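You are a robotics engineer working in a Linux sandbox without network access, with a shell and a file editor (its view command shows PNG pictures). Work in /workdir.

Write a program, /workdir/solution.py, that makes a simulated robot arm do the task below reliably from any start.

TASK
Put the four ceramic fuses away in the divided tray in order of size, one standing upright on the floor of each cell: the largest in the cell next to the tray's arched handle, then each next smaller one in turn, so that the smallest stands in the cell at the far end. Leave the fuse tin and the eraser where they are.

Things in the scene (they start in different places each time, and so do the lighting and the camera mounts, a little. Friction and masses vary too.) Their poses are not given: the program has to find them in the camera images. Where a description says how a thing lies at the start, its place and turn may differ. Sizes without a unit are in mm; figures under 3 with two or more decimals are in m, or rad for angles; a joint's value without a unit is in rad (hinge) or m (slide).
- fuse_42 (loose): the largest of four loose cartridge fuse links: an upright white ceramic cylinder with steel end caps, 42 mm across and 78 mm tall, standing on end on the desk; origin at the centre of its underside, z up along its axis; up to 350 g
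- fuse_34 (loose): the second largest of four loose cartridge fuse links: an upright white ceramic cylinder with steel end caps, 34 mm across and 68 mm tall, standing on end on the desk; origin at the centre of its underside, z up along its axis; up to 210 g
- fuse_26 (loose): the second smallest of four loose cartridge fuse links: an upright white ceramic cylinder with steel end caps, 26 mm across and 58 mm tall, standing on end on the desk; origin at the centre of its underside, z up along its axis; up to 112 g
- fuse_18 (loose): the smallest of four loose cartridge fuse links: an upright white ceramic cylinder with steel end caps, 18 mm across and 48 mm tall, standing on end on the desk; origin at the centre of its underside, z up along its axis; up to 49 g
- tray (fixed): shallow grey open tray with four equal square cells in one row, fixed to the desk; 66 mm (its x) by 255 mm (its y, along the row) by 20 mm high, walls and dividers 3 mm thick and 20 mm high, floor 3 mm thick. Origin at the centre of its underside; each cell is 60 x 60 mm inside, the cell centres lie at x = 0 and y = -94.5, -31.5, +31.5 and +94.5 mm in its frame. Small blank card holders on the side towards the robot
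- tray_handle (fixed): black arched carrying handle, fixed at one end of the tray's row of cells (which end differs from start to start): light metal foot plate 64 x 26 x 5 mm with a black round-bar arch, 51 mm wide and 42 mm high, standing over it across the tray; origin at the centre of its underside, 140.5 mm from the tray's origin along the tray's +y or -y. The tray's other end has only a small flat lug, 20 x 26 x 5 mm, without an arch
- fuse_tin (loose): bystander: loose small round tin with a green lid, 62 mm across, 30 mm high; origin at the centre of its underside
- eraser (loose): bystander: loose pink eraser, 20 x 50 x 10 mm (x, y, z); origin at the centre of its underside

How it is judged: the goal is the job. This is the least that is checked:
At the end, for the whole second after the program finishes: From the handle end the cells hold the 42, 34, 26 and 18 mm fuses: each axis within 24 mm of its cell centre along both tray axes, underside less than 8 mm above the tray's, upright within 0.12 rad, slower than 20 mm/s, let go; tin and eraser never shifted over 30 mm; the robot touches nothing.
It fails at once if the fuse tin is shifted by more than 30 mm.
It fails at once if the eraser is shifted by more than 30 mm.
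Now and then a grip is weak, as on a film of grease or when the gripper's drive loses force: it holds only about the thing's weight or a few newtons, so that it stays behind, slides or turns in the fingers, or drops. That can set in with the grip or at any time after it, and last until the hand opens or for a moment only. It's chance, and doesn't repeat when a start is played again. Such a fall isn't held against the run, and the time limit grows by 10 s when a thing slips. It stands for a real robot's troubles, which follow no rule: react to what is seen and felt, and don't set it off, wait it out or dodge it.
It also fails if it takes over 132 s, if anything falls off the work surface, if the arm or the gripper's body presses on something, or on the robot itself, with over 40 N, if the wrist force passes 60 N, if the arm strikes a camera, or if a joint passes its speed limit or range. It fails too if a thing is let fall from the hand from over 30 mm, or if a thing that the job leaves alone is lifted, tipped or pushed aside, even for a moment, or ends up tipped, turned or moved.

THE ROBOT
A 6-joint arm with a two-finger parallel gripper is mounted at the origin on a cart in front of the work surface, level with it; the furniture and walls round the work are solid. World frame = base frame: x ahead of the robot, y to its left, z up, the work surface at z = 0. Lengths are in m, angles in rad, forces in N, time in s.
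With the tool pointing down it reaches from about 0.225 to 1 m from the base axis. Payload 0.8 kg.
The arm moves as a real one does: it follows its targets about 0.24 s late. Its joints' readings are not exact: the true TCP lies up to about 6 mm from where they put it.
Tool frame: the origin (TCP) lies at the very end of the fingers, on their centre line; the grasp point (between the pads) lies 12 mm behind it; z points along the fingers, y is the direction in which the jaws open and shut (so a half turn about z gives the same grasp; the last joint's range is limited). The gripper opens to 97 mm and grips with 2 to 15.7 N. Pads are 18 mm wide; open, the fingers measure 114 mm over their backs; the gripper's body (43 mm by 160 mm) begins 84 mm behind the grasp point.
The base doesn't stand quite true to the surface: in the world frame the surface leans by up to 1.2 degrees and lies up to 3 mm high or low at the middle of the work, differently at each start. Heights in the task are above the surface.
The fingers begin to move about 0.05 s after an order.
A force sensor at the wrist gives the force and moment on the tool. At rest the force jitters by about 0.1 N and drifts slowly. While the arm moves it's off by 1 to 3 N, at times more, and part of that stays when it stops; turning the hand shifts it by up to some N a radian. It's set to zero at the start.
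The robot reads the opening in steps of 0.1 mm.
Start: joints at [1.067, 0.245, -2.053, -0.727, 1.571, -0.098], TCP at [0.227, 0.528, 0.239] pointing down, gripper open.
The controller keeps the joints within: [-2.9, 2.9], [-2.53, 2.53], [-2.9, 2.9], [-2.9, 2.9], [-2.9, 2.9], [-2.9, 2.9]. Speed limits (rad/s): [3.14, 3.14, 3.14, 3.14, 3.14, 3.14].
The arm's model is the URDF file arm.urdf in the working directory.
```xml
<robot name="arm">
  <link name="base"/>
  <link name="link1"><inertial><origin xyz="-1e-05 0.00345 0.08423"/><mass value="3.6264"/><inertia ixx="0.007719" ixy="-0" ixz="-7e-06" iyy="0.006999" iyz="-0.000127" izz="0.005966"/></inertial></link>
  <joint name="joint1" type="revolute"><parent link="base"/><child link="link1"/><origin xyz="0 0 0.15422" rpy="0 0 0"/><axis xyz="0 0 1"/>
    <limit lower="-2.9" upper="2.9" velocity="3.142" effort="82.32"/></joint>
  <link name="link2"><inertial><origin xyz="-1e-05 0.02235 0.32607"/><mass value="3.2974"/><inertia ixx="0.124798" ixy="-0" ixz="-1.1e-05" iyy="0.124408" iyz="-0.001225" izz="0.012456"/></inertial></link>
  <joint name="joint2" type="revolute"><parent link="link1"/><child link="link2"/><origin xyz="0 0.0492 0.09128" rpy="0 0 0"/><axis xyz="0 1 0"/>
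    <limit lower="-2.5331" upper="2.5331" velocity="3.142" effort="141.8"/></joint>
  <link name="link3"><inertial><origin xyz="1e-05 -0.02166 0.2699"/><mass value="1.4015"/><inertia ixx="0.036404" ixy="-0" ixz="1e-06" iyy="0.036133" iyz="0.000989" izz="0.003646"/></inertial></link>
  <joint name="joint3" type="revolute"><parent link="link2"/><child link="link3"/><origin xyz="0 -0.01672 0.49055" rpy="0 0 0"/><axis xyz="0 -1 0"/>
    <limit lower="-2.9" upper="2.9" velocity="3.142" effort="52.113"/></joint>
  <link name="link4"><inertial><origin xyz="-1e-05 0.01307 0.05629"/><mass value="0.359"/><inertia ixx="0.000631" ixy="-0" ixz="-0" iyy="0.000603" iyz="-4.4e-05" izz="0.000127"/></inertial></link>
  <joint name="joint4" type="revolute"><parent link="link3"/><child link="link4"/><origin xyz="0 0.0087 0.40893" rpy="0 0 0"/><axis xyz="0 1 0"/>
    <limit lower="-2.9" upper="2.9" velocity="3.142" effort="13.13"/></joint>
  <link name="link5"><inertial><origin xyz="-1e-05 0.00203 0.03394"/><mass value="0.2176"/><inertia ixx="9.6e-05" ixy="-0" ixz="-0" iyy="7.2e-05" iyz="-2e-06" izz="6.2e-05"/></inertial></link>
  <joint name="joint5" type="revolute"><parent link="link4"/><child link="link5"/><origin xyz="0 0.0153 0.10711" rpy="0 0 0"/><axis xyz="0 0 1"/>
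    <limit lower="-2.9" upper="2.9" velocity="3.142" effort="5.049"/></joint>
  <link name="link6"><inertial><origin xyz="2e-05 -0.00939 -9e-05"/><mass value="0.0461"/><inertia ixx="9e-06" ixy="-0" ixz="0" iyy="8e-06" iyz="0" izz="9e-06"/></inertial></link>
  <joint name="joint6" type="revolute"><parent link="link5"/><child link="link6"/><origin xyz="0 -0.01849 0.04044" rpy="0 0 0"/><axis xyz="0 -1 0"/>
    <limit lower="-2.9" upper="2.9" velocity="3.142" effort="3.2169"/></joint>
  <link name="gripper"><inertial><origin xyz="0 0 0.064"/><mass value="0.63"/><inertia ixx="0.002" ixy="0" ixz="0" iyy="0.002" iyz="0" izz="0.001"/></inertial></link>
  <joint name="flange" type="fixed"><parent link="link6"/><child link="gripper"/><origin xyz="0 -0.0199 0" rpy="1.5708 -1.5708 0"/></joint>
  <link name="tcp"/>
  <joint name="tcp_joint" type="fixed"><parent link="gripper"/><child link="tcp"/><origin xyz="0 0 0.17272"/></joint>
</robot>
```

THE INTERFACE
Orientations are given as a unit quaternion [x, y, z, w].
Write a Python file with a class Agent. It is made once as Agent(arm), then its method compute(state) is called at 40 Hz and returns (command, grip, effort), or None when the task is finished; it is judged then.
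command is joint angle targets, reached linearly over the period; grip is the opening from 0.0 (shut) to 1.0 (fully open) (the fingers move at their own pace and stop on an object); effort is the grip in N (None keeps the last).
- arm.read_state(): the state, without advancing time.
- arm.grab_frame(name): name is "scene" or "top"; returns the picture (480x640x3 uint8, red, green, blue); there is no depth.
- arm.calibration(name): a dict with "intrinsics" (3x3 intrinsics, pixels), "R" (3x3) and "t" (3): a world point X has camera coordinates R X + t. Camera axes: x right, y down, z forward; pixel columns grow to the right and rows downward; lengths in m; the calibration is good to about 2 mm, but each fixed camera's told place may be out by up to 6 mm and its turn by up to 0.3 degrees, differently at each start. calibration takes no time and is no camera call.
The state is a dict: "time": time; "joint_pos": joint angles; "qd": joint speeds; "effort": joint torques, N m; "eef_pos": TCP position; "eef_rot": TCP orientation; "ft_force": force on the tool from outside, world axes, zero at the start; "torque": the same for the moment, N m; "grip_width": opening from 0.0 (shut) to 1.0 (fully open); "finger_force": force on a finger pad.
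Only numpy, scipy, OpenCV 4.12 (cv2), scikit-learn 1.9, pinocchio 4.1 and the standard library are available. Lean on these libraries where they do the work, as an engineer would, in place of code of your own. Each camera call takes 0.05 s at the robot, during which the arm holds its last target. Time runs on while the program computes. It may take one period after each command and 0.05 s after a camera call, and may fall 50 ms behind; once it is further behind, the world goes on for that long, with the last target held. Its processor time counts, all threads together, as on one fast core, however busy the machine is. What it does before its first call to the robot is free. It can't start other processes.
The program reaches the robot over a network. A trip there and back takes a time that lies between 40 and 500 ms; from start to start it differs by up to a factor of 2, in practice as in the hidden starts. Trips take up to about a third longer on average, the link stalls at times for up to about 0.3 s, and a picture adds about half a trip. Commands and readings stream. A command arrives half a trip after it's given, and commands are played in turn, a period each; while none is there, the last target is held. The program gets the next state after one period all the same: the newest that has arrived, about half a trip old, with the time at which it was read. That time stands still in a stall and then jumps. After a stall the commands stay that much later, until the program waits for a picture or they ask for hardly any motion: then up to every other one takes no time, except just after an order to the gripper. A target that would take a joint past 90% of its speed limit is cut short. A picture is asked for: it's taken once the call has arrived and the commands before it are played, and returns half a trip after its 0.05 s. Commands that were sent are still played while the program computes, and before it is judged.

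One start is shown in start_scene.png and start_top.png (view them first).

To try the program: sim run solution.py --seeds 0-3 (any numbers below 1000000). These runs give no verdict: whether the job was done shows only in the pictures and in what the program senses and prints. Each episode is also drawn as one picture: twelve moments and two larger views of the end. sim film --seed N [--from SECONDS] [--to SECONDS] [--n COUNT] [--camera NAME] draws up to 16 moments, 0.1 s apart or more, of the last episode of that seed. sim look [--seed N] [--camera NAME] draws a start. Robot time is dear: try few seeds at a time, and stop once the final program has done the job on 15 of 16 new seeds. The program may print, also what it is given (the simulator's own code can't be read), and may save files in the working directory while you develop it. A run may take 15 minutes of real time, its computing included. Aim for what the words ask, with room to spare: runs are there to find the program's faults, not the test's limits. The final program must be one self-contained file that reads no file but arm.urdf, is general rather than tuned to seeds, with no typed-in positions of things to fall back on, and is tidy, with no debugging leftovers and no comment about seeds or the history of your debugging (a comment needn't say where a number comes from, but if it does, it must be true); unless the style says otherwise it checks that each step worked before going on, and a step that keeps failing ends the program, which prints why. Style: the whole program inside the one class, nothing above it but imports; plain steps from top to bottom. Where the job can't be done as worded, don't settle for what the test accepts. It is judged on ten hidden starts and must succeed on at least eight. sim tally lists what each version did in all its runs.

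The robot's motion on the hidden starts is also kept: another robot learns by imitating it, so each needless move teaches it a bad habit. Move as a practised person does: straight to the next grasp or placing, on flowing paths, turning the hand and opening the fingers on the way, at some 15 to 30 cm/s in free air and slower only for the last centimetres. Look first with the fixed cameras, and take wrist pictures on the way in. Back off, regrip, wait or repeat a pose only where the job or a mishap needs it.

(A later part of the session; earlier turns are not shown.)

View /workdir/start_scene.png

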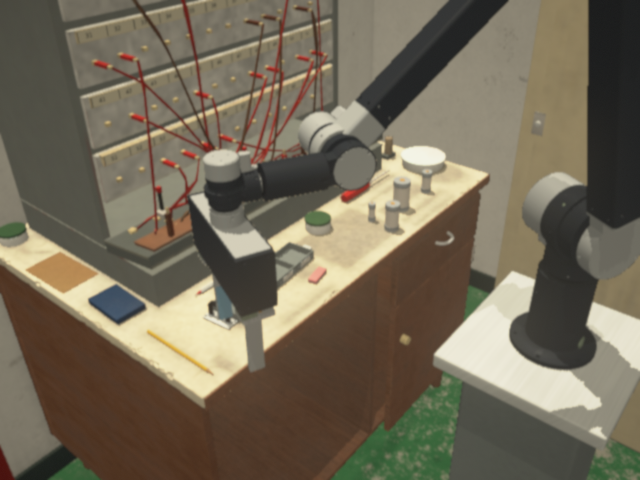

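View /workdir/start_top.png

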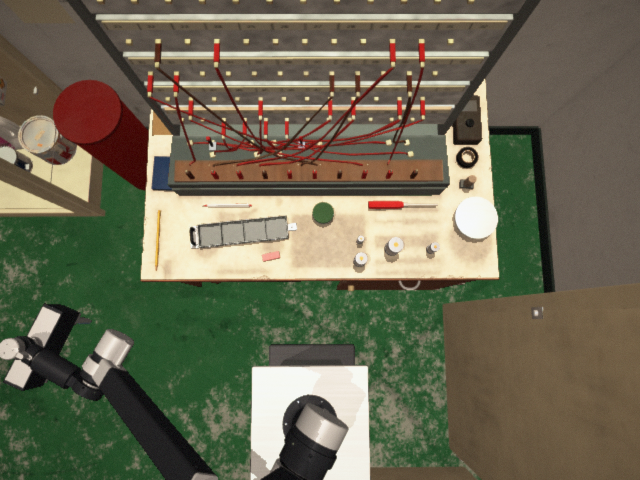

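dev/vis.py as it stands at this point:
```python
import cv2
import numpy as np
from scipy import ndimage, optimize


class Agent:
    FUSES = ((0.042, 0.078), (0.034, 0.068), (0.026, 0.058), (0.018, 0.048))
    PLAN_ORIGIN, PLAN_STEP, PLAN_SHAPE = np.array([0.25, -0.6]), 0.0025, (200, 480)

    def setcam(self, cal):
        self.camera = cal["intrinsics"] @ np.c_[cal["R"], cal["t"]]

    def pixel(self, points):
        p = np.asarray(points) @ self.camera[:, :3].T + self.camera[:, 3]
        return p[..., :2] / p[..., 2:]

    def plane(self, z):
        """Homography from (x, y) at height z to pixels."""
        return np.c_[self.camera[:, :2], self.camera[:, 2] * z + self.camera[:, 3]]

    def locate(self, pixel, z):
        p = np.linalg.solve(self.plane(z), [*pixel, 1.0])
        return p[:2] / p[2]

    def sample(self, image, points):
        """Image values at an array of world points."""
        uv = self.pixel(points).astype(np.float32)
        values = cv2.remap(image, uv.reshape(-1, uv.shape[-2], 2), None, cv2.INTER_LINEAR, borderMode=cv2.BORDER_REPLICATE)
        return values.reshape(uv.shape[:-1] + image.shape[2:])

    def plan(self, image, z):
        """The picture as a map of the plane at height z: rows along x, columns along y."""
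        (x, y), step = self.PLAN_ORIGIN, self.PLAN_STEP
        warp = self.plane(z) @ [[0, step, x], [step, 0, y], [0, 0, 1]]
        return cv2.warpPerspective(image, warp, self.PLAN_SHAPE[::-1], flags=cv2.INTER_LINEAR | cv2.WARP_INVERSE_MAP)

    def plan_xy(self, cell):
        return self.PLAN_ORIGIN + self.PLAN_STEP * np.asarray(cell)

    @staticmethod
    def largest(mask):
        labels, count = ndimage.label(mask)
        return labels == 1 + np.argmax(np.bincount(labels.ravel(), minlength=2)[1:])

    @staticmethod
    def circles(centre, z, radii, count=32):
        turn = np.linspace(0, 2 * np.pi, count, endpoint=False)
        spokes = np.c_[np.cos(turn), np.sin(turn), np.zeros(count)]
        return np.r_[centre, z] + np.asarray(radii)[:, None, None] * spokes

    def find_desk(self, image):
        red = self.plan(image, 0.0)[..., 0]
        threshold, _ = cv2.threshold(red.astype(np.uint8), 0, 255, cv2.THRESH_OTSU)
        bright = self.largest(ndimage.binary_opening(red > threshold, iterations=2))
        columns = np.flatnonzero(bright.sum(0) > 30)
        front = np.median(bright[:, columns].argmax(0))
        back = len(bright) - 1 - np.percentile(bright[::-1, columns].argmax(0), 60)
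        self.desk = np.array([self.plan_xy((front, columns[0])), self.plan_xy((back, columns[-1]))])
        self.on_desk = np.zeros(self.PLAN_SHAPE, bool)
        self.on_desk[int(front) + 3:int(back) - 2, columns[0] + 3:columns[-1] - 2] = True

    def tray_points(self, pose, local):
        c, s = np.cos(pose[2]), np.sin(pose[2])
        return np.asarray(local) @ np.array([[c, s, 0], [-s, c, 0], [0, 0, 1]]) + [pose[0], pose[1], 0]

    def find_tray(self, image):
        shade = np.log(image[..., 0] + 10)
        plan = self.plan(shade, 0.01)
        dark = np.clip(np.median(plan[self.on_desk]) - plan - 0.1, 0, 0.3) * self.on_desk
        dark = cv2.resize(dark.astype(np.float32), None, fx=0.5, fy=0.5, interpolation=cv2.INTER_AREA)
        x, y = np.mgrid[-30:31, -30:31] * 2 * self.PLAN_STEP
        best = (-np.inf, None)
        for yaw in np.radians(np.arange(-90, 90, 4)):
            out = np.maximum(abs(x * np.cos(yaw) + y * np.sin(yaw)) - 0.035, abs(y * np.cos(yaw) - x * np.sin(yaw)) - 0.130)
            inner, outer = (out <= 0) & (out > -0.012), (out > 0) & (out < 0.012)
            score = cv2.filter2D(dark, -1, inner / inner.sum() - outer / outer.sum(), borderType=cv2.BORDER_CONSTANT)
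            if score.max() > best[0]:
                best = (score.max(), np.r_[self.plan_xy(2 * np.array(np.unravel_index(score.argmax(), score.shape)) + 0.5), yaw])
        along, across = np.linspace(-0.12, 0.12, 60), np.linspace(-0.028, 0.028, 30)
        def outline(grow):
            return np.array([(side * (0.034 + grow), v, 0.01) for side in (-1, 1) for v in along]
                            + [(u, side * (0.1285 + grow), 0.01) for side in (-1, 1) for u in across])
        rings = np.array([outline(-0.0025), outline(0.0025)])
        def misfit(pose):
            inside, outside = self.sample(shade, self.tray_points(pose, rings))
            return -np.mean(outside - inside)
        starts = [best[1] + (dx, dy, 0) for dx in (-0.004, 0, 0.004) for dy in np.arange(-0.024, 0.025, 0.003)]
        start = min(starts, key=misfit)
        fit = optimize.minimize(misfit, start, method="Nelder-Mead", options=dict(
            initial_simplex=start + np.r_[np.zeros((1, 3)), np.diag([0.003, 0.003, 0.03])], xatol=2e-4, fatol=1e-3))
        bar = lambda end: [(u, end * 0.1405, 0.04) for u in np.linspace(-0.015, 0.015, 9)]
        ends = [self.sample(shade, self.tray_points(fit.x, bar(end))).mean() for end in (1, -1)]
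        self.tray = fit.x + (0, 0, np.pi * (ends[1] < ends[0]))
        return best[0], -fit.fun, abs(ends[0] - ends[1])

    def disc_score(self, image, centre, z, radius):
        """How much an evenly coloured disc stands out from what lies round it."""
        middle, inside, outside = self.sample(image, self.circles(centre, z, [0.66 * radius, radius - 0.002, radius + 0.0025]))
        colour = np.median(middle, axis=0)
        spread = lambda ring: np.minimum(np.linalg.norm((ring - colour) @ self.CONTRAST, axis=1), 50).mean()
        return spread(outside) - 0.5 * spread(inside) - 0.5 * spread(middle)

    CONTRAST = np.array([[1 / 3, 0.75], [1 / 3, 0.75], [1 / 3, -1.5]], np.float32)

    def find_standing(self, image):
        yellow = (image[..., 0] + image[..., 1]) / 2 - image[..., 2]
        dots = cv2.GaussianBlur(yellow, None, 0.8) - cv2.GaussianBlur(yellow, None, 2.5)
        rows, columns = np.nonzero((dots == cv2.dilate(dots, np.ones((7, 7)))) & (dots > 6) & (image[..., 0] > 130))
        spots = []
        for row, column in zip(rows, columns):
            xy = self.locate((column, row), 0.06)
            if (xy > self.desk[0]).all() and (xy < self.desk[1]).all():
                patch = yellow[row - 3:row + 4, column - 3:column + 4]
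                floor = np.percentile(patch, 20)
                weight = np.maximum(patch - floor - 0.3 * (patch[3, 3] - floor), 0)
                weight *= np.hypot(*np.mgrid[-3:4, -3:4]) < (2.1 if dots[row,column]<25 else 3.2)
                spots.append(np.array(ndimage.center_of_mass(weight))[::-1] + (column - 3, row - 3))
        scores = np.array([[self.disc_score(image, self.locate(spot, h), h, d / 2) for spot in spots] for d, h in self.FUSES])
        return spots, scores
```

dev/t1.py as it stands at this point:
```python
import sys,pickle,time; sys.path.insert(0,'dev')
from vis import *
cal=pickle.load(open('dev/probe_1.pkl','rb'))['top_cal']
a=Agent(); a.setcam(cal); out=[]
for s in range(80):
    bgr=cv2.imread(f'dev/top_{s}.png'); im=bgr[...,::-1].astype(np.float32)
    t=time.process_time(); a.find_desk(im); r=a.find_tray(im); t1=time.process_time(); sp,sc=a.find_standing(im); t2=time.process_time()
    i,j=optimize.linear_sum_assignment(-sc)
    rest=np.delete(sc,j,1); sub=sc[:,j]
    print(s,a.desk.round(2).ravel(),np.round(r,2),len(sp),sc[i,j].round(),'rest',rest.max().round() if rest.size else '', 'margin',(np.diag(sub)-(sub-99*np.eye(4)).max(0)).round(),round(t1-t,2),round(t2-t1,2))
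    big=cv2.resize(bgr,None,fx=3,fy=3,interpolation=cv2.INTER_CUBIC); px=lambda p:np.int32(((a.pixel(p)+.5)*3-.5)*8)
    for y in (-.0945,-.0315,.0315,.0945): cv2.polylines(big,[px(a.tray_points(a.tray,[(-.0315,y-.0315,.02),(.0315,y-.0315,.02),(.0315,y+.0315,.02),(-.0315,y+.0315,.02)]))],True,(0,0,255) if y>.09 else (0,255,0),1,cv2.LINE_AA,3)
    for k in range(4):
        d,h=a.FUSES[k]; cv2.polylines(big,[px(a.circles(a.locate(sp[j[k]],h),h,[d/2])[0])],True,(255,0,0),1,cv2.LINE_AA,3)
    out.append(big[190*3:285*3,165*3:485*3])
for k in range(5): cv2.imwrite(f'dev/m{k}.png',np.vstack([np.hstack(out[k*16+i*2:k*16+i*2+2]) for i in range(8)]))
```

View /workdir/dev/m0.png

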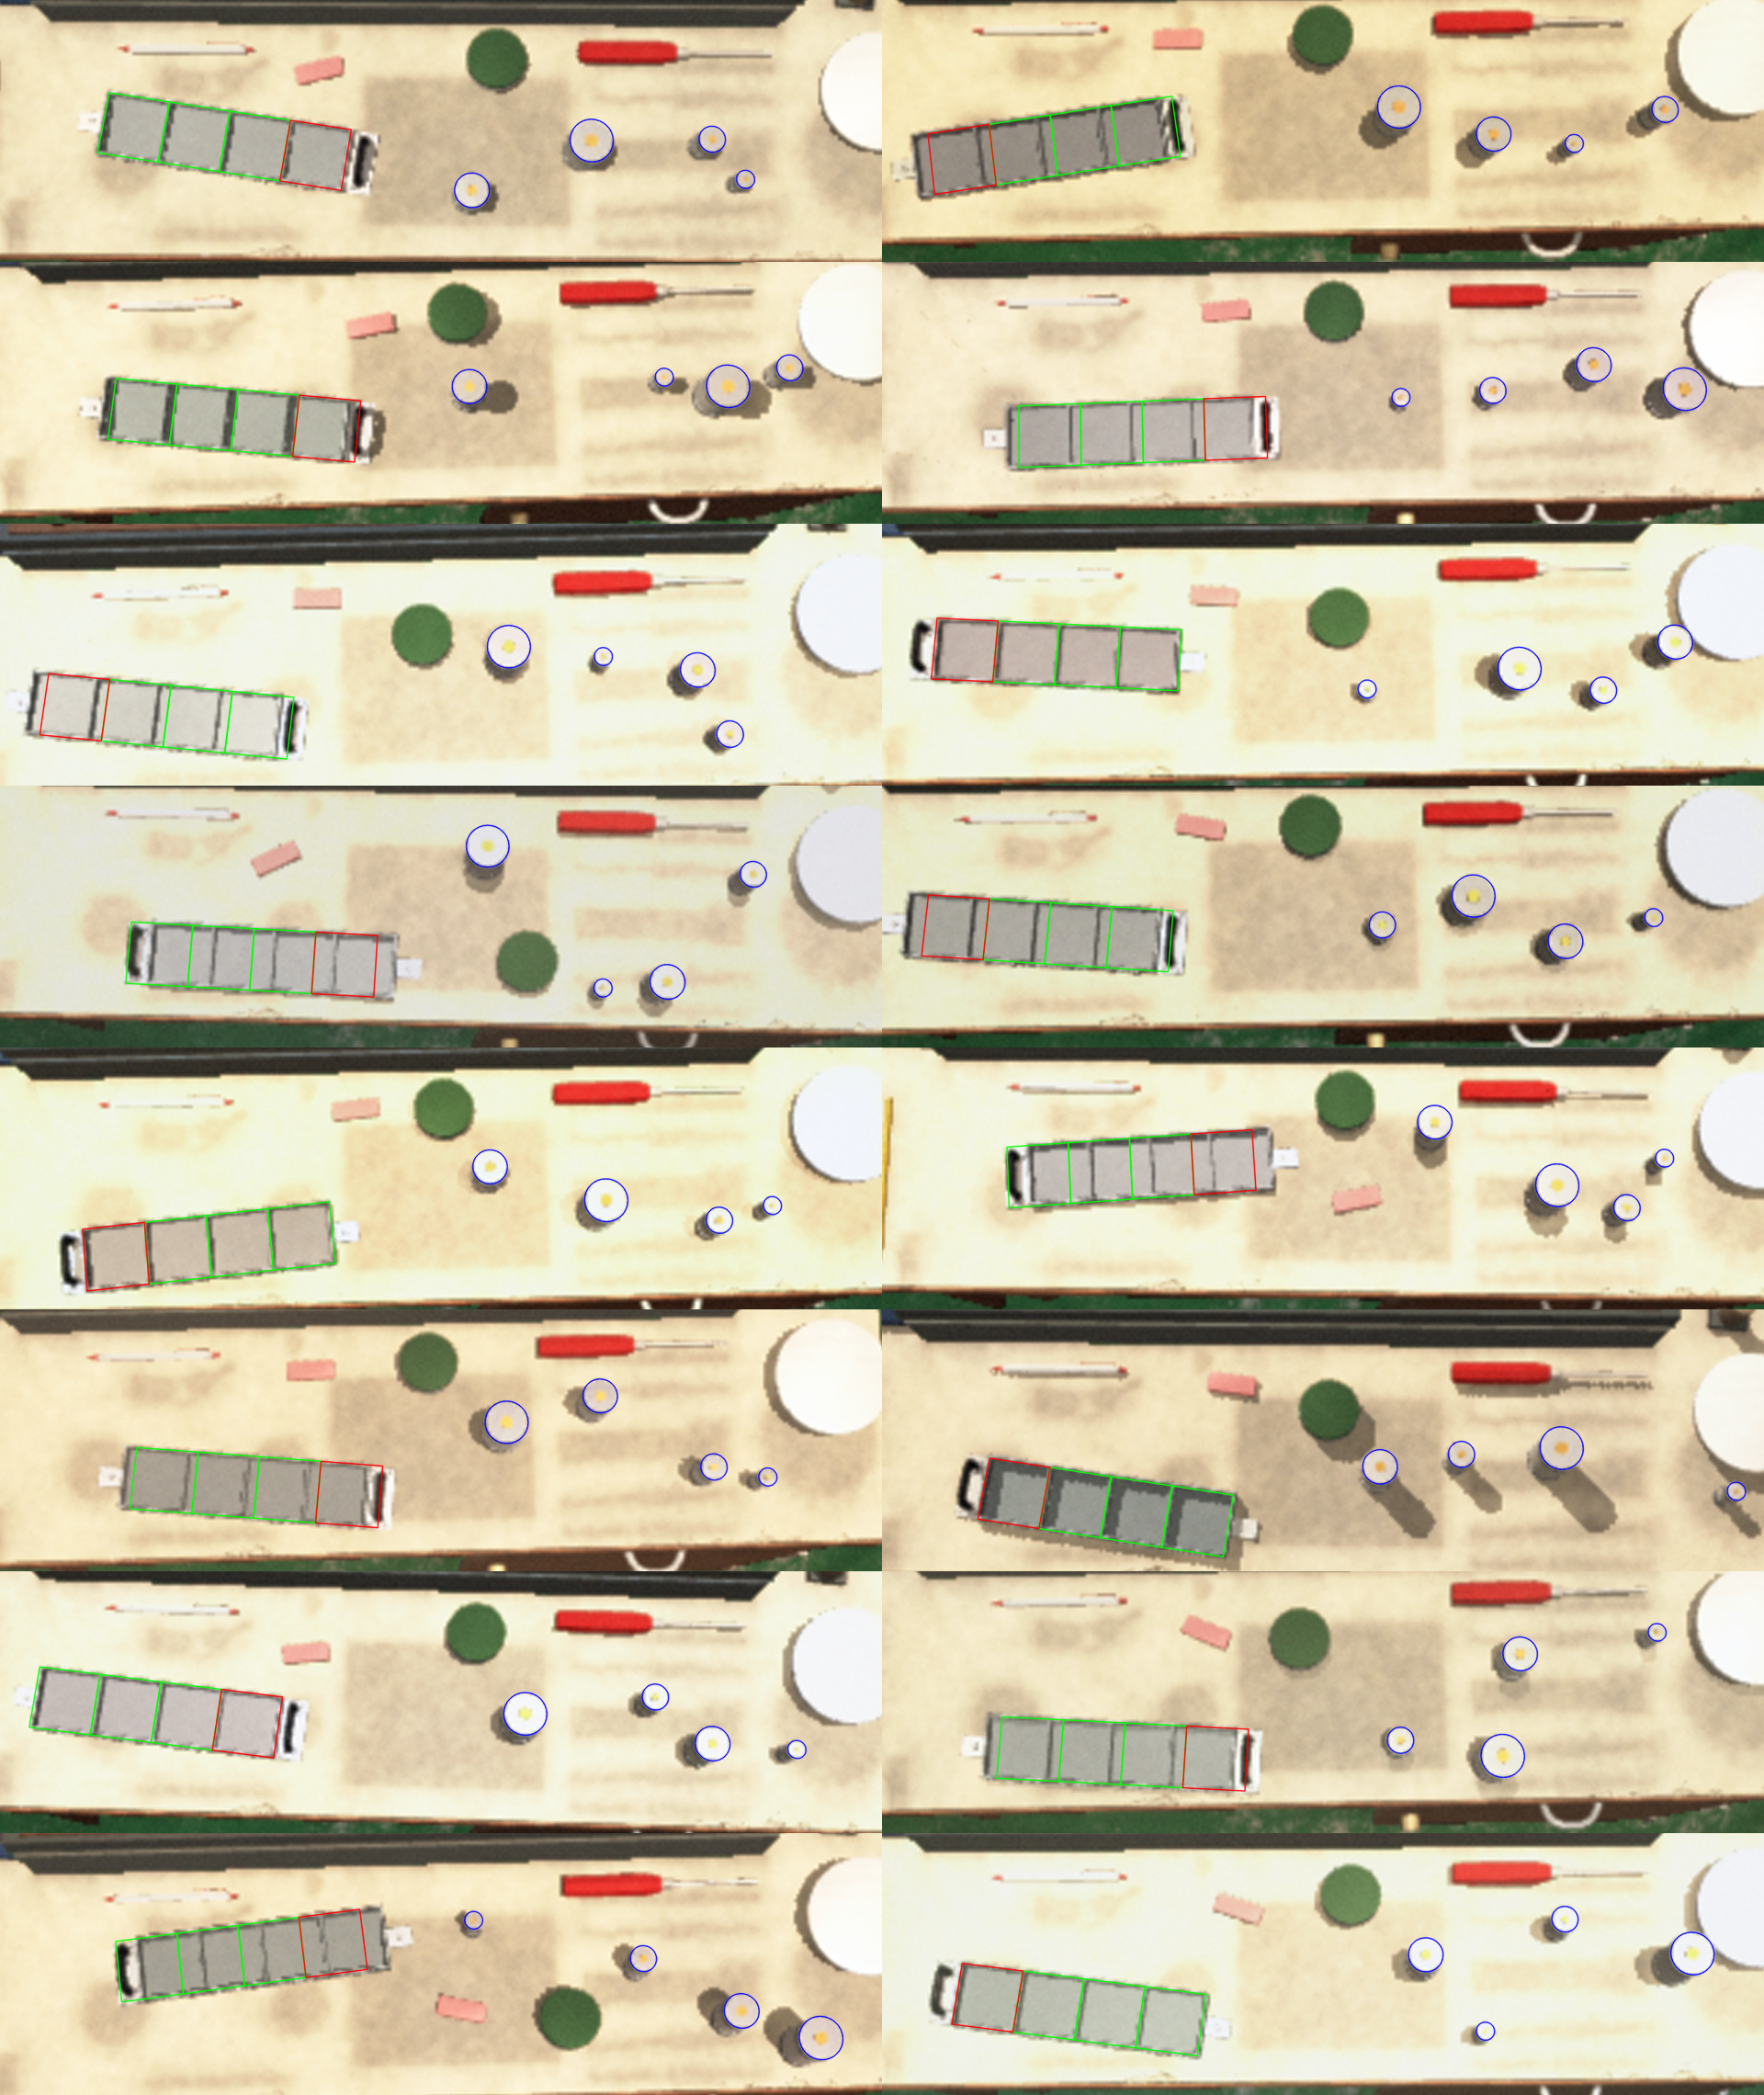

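```bash
cd /workdir; python - <<'E'
s=open('dev/vis.py').read()
i=s.index('        along, across = np.linspace(-0.12'); j=s.index('    def disc_score')
s=s[:i]+'''        along, across = np.linspace(-0.12, 0.12, 24), np.linspace(-0.028, 0.028, 24)
        model = np.array([[(side * (0.034 + grow), v, 0.01) for v in along] for grow in (-0.002, 0.002) for side in (-1, 1)]
                         + [[(u, side * (0.128 + grow), 0.012) for u in across] for grow in (-0.002, 0.002) for side in (-1, 1)]
                         + [[(0.6 * u, 0.1405, 0.04) for u in across]])

        def misfit(pose):
            lines = self.sample(shade, self.tray_points(pose, model)).mean(axis=1)
            edges = lines[[2, 3, 6, 7]] - lines[[0, 1, 4, 5]]
            arch = np.median(lines[:2]) - lines[8]
            return -np.mean(np.arcsinh(np.r_[edges, arch] / 0.2))

        start = min((best[1] + (0, shift, flip) for shift in np.arange(-0.027, 0.028, 0.003) for flip in (0, np.pi)), key=misfit)
        fit = optimize.minimize(misfit, start, method="Nelder-Mead", options=dict(
            initial_simplex=start + np.r_[np.zeros((1, 3)), np.diag([0.003, 0.003, 0.03])], xatol=2e-4, fatol=1e-2))
        self.tray = fit.x
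        return best[0], -fit.fun, misfit(fit.x+(0,0,np.pi))-fit.fun

'''+s[j:]
i=s.index('    def disc_score')
s=s[:i]+'''    CONTRAST = np.array([[1 / 3, 0.75], [1 / 3, 0.75], [1 / 3, -1.5]], np.float32)

    def disc_score(self, image, centre, z, radius):
        """How much an evenly coloured disc stands out from what lies round it."""
        middle, inside, outside = self.sample(image, self.circles(centre, z, [0.64 * radius, radius - 0.002, radius + 0.0025]))
        colour = np.median(middle, axis=0)
        spread = lambda ring: np.minimum(np.linalg.norm((ring - colour) @ self.CONTRAST, axis=1), 50).mean()
        return spread(outside) - 0.8 * spread(inside) - 0.2 * spread(middle)

    def find_standing(self, image):
        yellow = (image[..., 0] + image[..., 1]) / 2 - image[..., 2]
        ring = np.uint8(abs(np.hypot(*np.mgrid[-3:4, -3:4]) - 3) < 0.5)
        soft = cv2.GaussianBlur(yellow, None, 0.6)
        dots = soft - cv2.filter2D(yellow, -1, ring / ring.sum())
        rows, columns = np.nonzero((soft == cv2.dilate(soft, np.ones((5, 5)))) & (dots > 10) & (image[..., 0] > 130) & (soft > cv2.dilate(yellow, ring)))
        spots = [];self.dd=[]
        for row, column in zip(rows, columns):
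            xy = self.locate((column, row), 0.06)
            if (xy > self.desk[0]).all() and (xy < self.desk[1]).all():
                spots.append((column,row)); self.dd.append(dots[row,column])
        return spots
'''
s=s[:s.index('    def find_standing')]+'''    def find_standing(self, image):
        yellow = (image[..., 0] + image[..., 1]) / 2 - image[..., 2]
        yellow = cv2.GaussianBlur(yellow, None, 0.5)
        dots = cv2.morphologyEx(yellow, cv2.MORPH_TOPHAT, cv2.getStructuringElement(cv2.MORPH_ELLIPSE, (7, 7)))
        soft = cv2.GaussianBlur(dots, None, 1.0)
        rows, columns = np.nonzero((soft == cv2.dilate(soft, np.ones((7, 7)))) & (dots > 18) & (image[..., 0] > 130))
        spots = [];self.dd=[]
        for row, column in zip(rows, columns):
            xy = self.locate((column, row), 0.06)
            if (xy > self.desk[0]).all() and (xy < self.desk[1]).all():
                weight = np.maximum(dots[row - 2:row + 3, column - 2:column + 3] - 0.4 * dots[row, column], 0)
                spots.append(np.array(ndimage.center_of_mass(weight))[::-1] + (column - 2, row - 2)); self.dd.append(dots[row,column])
        scores = np.array([[self.disc_score(image, self.locate(spot, h), h, d / 2) for spot in spots] for d, h in self.FUSES])
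        return spots, scores
'''
open('dev/vis.py','w').write(s)
s=open('dev/t1.py').read()
s=s.replace("a.desk.round(2).ravel(),","").replace("'rest',","np.round(a.dd)[j],'rest',")
open('dev/t1.py','w').write(s)
E
OMP_NUM_THREADS=1 python dev/t1.py
```

View /workdir/dev/m1.png

```text
0 [0.16 1.63 0.83] 19 [33. 36. 35. 33.] [98. 96. 83. 52.] rest 22.0 margin [17. 16. 29. 32.] 0.18 0.07
1 [0.22 1.72 0.86] 18 [34. 33. 31. 28.] [90. 89. 73. 46.] rest 23.0 margin [16. 11. 21. 27.] 0.19 0.08
2 [0.18 1.44 0.77] 22 [28. 28. 30. 29.] [99. 97. 86. 26.] rest 27.0 margin [ 8.  5. 17. 21.] 0.18 0.08
3 [0.17 1.57 0.79] 23 [32. 30. 34. 36.] [ 99. 101.  89.  54.] rest 23.0 margin [16. 11. 29. 35.] 0.17 0.08
4 [0.1  1.52 0.76] 73 [40. 32. 27. 25.] [110. 107.  90.  23.] rest 23.0 margin [27. 16. 26. 16.] 0.18 0.18
5 [0.17 1.57 0.72] 59 [28. 24. 31. 39.] [107. 103.  88.  45.] rest 22.0 margin [ 5. -5. 20. 33.] 0.16 0.14
6 [0.16 1.4  0.69] 24 [29. 32. 21. 32.] [107. 100.  79.  56.] rest 23.0 margin [ 5. 12. 14. 31.] 0.19 0.07
7 [0.18 1.29 0.63] 24 [27. 29. 35. 30.] [96. 95. 87. 28.] rest 29.0 margin [13.  6. 25. 23.] 0.18 0.08
8 [0.16 1.71 0.77] 59 [32. 32. 33. 29.] [120. 116.  89.  54.] rest 27.0 margin [ 9.  9. 25. 27.] 0.17 0.16
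9 [0.17 1.47 0.76] 38 [25. 26. 31. 27.] [109. 103.  86.  35.] rest 23.0 margin [ 4.  8. 24. 19.] 0.17 0.11
10 [0.17 1.27 0.67] 21 [31. 31. 33. 26.] [103. 104.  79.  57.] rest 20.0 margin [ 8.  5. 23. 22.] 0.17 0.07
11 [0.18 1.45 0.74] 15 [34. 36. 32. 39.] [91. 94. 79. 39.] rest 20.0 margin [14. 14. 23. 33.] 0.17 0.06
12 [0.14 1.59 0.76] 28 [33. 30. 29. 37.] [101. 102.  83.  39.] rest 24.0 margin [ 7.  2. 21. 35.] 0.17 0.09
13 [0.17 1.51 0.72] 18 [36. 35. 37. 23.] [102.  99.  86.  53.] rest 22.0 margin [23. 13. 28. 22.] 0.17 0.07
14 [0.2  1.66 0.82] 27 [36. 35. 32. 31.] [108. 101.  95.  57.] rest 25.0 margin [23. 12. 26. 25.] 0.18 0.09
15 [0.16 1.49 0.66] 44 [31. 38. 32. 33.] [105.  98.  81.  40.] rest 23.0 margin [14. 20. 29. 34.] 0.17 0.12
16 [0.16 1.54 0.8 ] 39 [29. 34. 26. 24.] [101. 102.  86.  35.] rest 22.0 margin [ 8. 12. 22. 13.] 0.17 0.11
17 [0.18 1.24 0.7 ] 15 [33. 35. 34. 30.] [81. 82. 72. 45.] rest 23.0 margin [15. 14. 27. 24.] 0.18 0.06
18 [0.21 1.53 0.8 ] 16 [31. 34. 34. 31.] [103. 101.  76.  54.] rest 22.0 margin [10. 12. 24. 32.] 0.17 0.06
19 [0.2  1.39 0.62] 20 [27. 26. 25. 28.] [101. 100.  72.  26.] rest 25.0 margin [ 6.  4. 15. 18.] 0.17 0.07
20 [0.23 1.44 0.84] 17 [31. 29. 29. 23.] [81. 86. 59. 37.] rest 22.0 margin [ 9.  7. 23. 17.] 0.17 0.07
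21 [0.19 1.38 0.61] 24 [25. 27. 27. 28.] [102.  99.  79.  48.] rest 27.0 margin [ 4.  8. 17. 26.] 0.17 0.08
22 [0.12 1.41 0.71] 59 [26. 31. 24. 31.] [116. 112.  79.  46.] rest 23.0 margin [ 2.  4. 15. 33.] 0.17 0.15
23 [0.21 1.74 0.88] 12 [32. 35. 34. 33.] [85. 81. 67. 32.] rest 30.0 margin [11. 16. 24. 25.] 0.17 0.05
24 [0.15 1.6  0.67] 63 [40. 37. 40. 35.] [112.  98.  96.  52.] rest 24.0 margin [24. 20. 34. 34.] 0.17 0.15
25 [0.18 1.23 0.73] 16 [29. 30. 36. 22.] [94. 91. 74. 47.] rest 15.0 margin [ 8. 11. 25. 24.] 0.17 0.06
26 [0.19 1.48 0.69] 14 [28. 31. 29. 36.] [108. 101.  81.  48.] rest 20.0 margin [ 5. 12. 24. 32.] 0.17 0.05
27 [0.19 1.48 0.83] 19 [30. 27. 34. 28.] [107. 102.  89.  57.] rest 24.0 margin [ 3.  6. 23. 26.] 0.16 0.06
28 [0.23 1.68 0.82] 26 [31. 34. 39. 32.] [120. 107.  92.  44.] rest 29.0 margin [14. 19. 29. 30.] 0.17 0.07
29 [0.2  1.77 0.81] 19 [32. 34. 36. 40.] [114. 102.  80.  34.] rest 24.0 margin [ 5. 14. 27. 37.] 0.12 0.05
30 [0.22 1.33 0.73] 14 [27. 32. 29. 33.] [100.  93.  76.  49.] rest 22.0 margin [ 6.  9. 20. 30.] 0.12 0.05
31 [0.17 1.57 0.79] 28 [33. 30. 32. 34.] [119. 114.  83.  51.] rest 22.0 margin [ 8.  4. 21. 29.] 0.12 0.06
32 [0.16 1.78 0.83] 44 [26. 35. 21. 26.] [107. 101.  79.  30.] rest 26.0 margin [ 7. 15. 14. 18.] 0.12 0.08
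33 [0.15 1.44 0.78] 39 [31. 30. 22. 27.] [113. 110.  94.  28.] rest 22.0 margin [15.  6. 13. 19.] 0.11 0.07
34 [0.15 1.45 0.67] 29 [32. 36. 35. 39.] [94. 92. 83. 50.] rest 26.0 margin [16. 15. 26. 37.] 0.12 0.06
35 [0.18 1.37 0.65] 18 [27. 30. 29. 32.] [83. 84. 70. 48.] rest 21.0 margin [ 8.  9. 24. 19.] 0.12 0.05
36 [0.17 1.54 0.71] 38 [29. 34. 37. 35.] [97. 96. 81. 53.] rest 24.0 margin [12. 13. 31. 32.] 0.12 0.08
37 [0.12 1.75 0.8 ] 22 [30. 25. 32. 29.] [101. 100.  81.  53.] rest 27.0 margin [ 6.  3. 25. 29.] 0.12 0.05
38 [0.17 1.59 0.74] 20 [33. 28. 36. 34.] [87. 86. 77. 48.] rest 32.0 margin [17.  7. 28. 24.] 0.12 0.05
39 [0.17 1.56 0.75] 41 [30. 34. 39. 36.] [109. 106.  90.  50.] rest 29.0 margin [10. 12. 33. 33.] 0.12 0.08
40 [0.21 1.69 0.74] 27 [31. 34. 30. 32.] [97. 91. 79. 45.] rest 28.0 margin [14.  7. 24. 30.] 0.12 0.06
41 [0.2  1.67 0.78] 16 [28. 34. 34. 37.] [72. 91. 76. 51.] rest 29.0 margin [ 5. 15. 27. 34.] 0.12 0.04
42 [0.17 1.4  0.65] 28 [32. 29. 36. 31.] [94. 94. 81. 51.] rest 23.0 margin [14.  7. 26. 31.] 0.12 0.05
43 [0.15 1.61 0.77] 39 [25. 22. 26. 22.] [96. 94. 79. 50.] rest 21.0 margin [ 8.  1. 19. 23.] 0.11 0.07
44 [0.19 1.37 0.83] 16 [26. 30. 28. 30.] [87. 89. 62. 42.] rest 15.0 margin [ 6.  9. 18. 26.] 0.13 0.05
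45 [0.16 1.74 0.87] 20 [34. 31. 31. 26.] [91. 93. 73. 55.] rest 12.0 margin [16.  8. 20. 25.] 0.13 0.04
46 [0.2  1.72 0.85] 44 [33. 36. 38. 28.] [102. 100.  82.  30.] rest 23.0 margin [17. 17. 31. 14.] 0.11 0.08
47 [0.2  1.81 0.83] 20 [37. 33. 36. 36.] [104. 100.  89.  54.] rest 23.0 margin [23. 14. 30. 32.] 0.13 0.05
48 [0.2  1.45 0.78] 32 [29. 26. 30. 27.] [101.  91.  74.  43.] rest 22.0 margin [-1.  4. 20. 25.] 0.14 0.07
49 [0.22 1.75 0.76] 18 [25. 30. 31. 27.] [90. 87. 75. 27.] rest 25.0 margin [ 7. 11. 14. 16.] 0.12 0.04
50 [0.21 1.63 0.8 ] 17 [28. 31. 30. 30.] [88. 86. 72. 46.] rest 27.0 margin [ 4.  9. 18. 20.] 0.11 0.04
51 [0.2  1.49 0.79] 47 [29. 28. 29. 26.] [103.  96.  78.  48.] rest 24.0 margin [ 9.  5. 20. 25.] 0.11 0.08
52 [0.21 1.56 0.83] 20 [36. 37. 38. 35.] [107. 102.  87.  54.] rest 28.0 margin [17. 15. 31. 28.] 0.13 0.05
53 [0.21 1.67 0.86] 17 [30. 34. 37. 34.] [102. 104.  81.  50.] rest 29.0 margin [ 8. 11. 26. 31.] 0.12 0.04
54 [0.18 1.46 0.64] 16 [26. 24. 31. 23.] [99. 93. 81. 28.] rest 23.0 margin [ 4.  3. 25. 12.] 0.12 0.04
55 [0.23 1.77 0.89] 24 [31. 29. 28. 33.] [104.  95.  78.  48.] rest 27.0 margin [ 3.  6. 22. 31.] 0.11 0.05
56 [0.2  1.49 0.79] 21 [26. 26. 29. 27.] [106. 102.  87.  46.] rest 26.0 margin [ 5.  4. 20. 26.] 0.12 0.05
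57 [0.2  1.75 0.79] 16 [33. 35. 36. 32.] [109. 105.  89.  49.] rest 22.0 margin [11. 14. 29. 30.] 0.12 0.04
58 [0.19 1.45 0.66] 18 [33. 34. 31. 31.] [96. 87. 71. 49.] rest 23.0 margin [14. 13. 24. 28.] 0.11 0.04
59 [0.16 1.75 0.78] 35 [29. 34. 35. 24.] [111. 105.  92.  29.] rest 22.0 margin [ 7. 14. 29.  8.] 0.12 0.07
60 [0.2  1.46 0.73] 14 [38. 38. 38. 35.] [100.  96.  79.  56.] rest 24.0 margin [22. 12. 29. 27.] 0.11 0.03
61 [0.21 1.86 0.84] 33 [29. 31. 31. 39.] [115. 104.  91.  48.] rest 30.0 margin [12. 13. 22. 34.] 0.11 0.06
62 [0.15 1.73 0.81] 36 [35. 37. 41. 35.] [113. 107.  94.  60.] rest 22.0 margin [16. 18. 34. 23.] 0.11 0.07
63 [0.19 1.44 0.69] 16 [29. 27. 30. 27.] [91. 91. 80. 48.] rest 23.0 margin [ 6.  6. 18. 25.] 0.11 0.04
64 [0.14 1.74 0.76] 52 [26. 37. 24. 41.] [116. 111.  84.  46.] rest 25.0 margin [10. 16. 16. 37.] 0.12 0.1
65 [0.19 1.47 0.64] 21 [31. 34. 30. 28.] [104.  99.  78.  24.] rest 26.0 margin [ 8. 11. 23. 12.] 0.12 0.05
66 [0.21 1.62 0.82] 35 [28. 26. 32. 31.] [91. 98. 89. 24.] rest 31.0 margin [ 7.  5. 17. 18.] 0.14 0.07
67 [0.2  1.04 0.62] 17 [31. 31. 35. 33.] [89. 86. 73. 43.] rest 28.0 margin [ 9. 11. 24. 31.] 0.12 0.04
68 [0.18 1.27 0.71] 21 [33. 32. 34. 39.] [99. 98. 78. 50.] rest 17.0 margin [11. 12. 27. 35.] 0.12 0.05
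69 [0.21 1.51 0.68] 17 [33. 33. 38. 31.] [108. 100.  92.  59.] rest 20.0 margin [12. 13. 30. 25.] 0.12 0.04
70 [0.19 1.48 0.75] 15 [32. 28. 30. 29.] [94. 94. 69. 48.] rest 25.0 margin [14. 10. 23. 19.] 0.12 0.04
71 [0.18 1.53 0.67] 16 [31. 37. 28. 29.] [71. 71. 58. 23.] rest 25.0 margin [ 7. 21. 24. 20.] 0.13 0.06
72 [0.2  1.33 0.7 ] 16 [26. 28. 25. 24.] [88. 89. 75. 22.] rest 22.0 margin [ 8.  6. 17.  5.] 0.12 0.04
73 [0.22 1.82 0.86] 17 [31. 26. 28. 41.] [107.  98.  74.  56.] rest 20.0 margin [ 8.  5. 22. 40.] 0.13 0.04
74 [0.22 1.62 0.81] 18 [36. 34. 33. 32.] [91. 88. 77. 44.] rest 26.0 margin [17. 14. 26. 29.] 0.12 0.05
75 [0.15 1.78 0.79] 15 [31. 25. 34. 26.] [115. 109.  87.  28.] rest 25.0 margin [ 3. -1. 20. 14.] 0.12 0.05
76 [0.18 1.8  0.9 ] 19 [36. 31. 33. 32.] [98. 99. 82. 48.] rest 11.0 margin [20.  6. 27. 24.] 0.18 0.06
77 [0.21 1.24 0.76] 19 [27. 33. 30. 27.] [101.  98.  72.  33.] rest 25.0 margin [-1. 12. 20. 26.] 0.12 0.06
78 [0.22 1.82 0.83] 14 [32. 35. 30. 39.] [119. 117.  98.  53.] rest 25.0 margin [15. 15. 24. 35.] 0.12 0.04
79 [0.21 1.41 0.6 ] 16 [30. 32. 34. 26.] [78. 84. 66. 42.] rest 16.0 margin [ 9. 13. 29. 19.] 0.14 0.06
```

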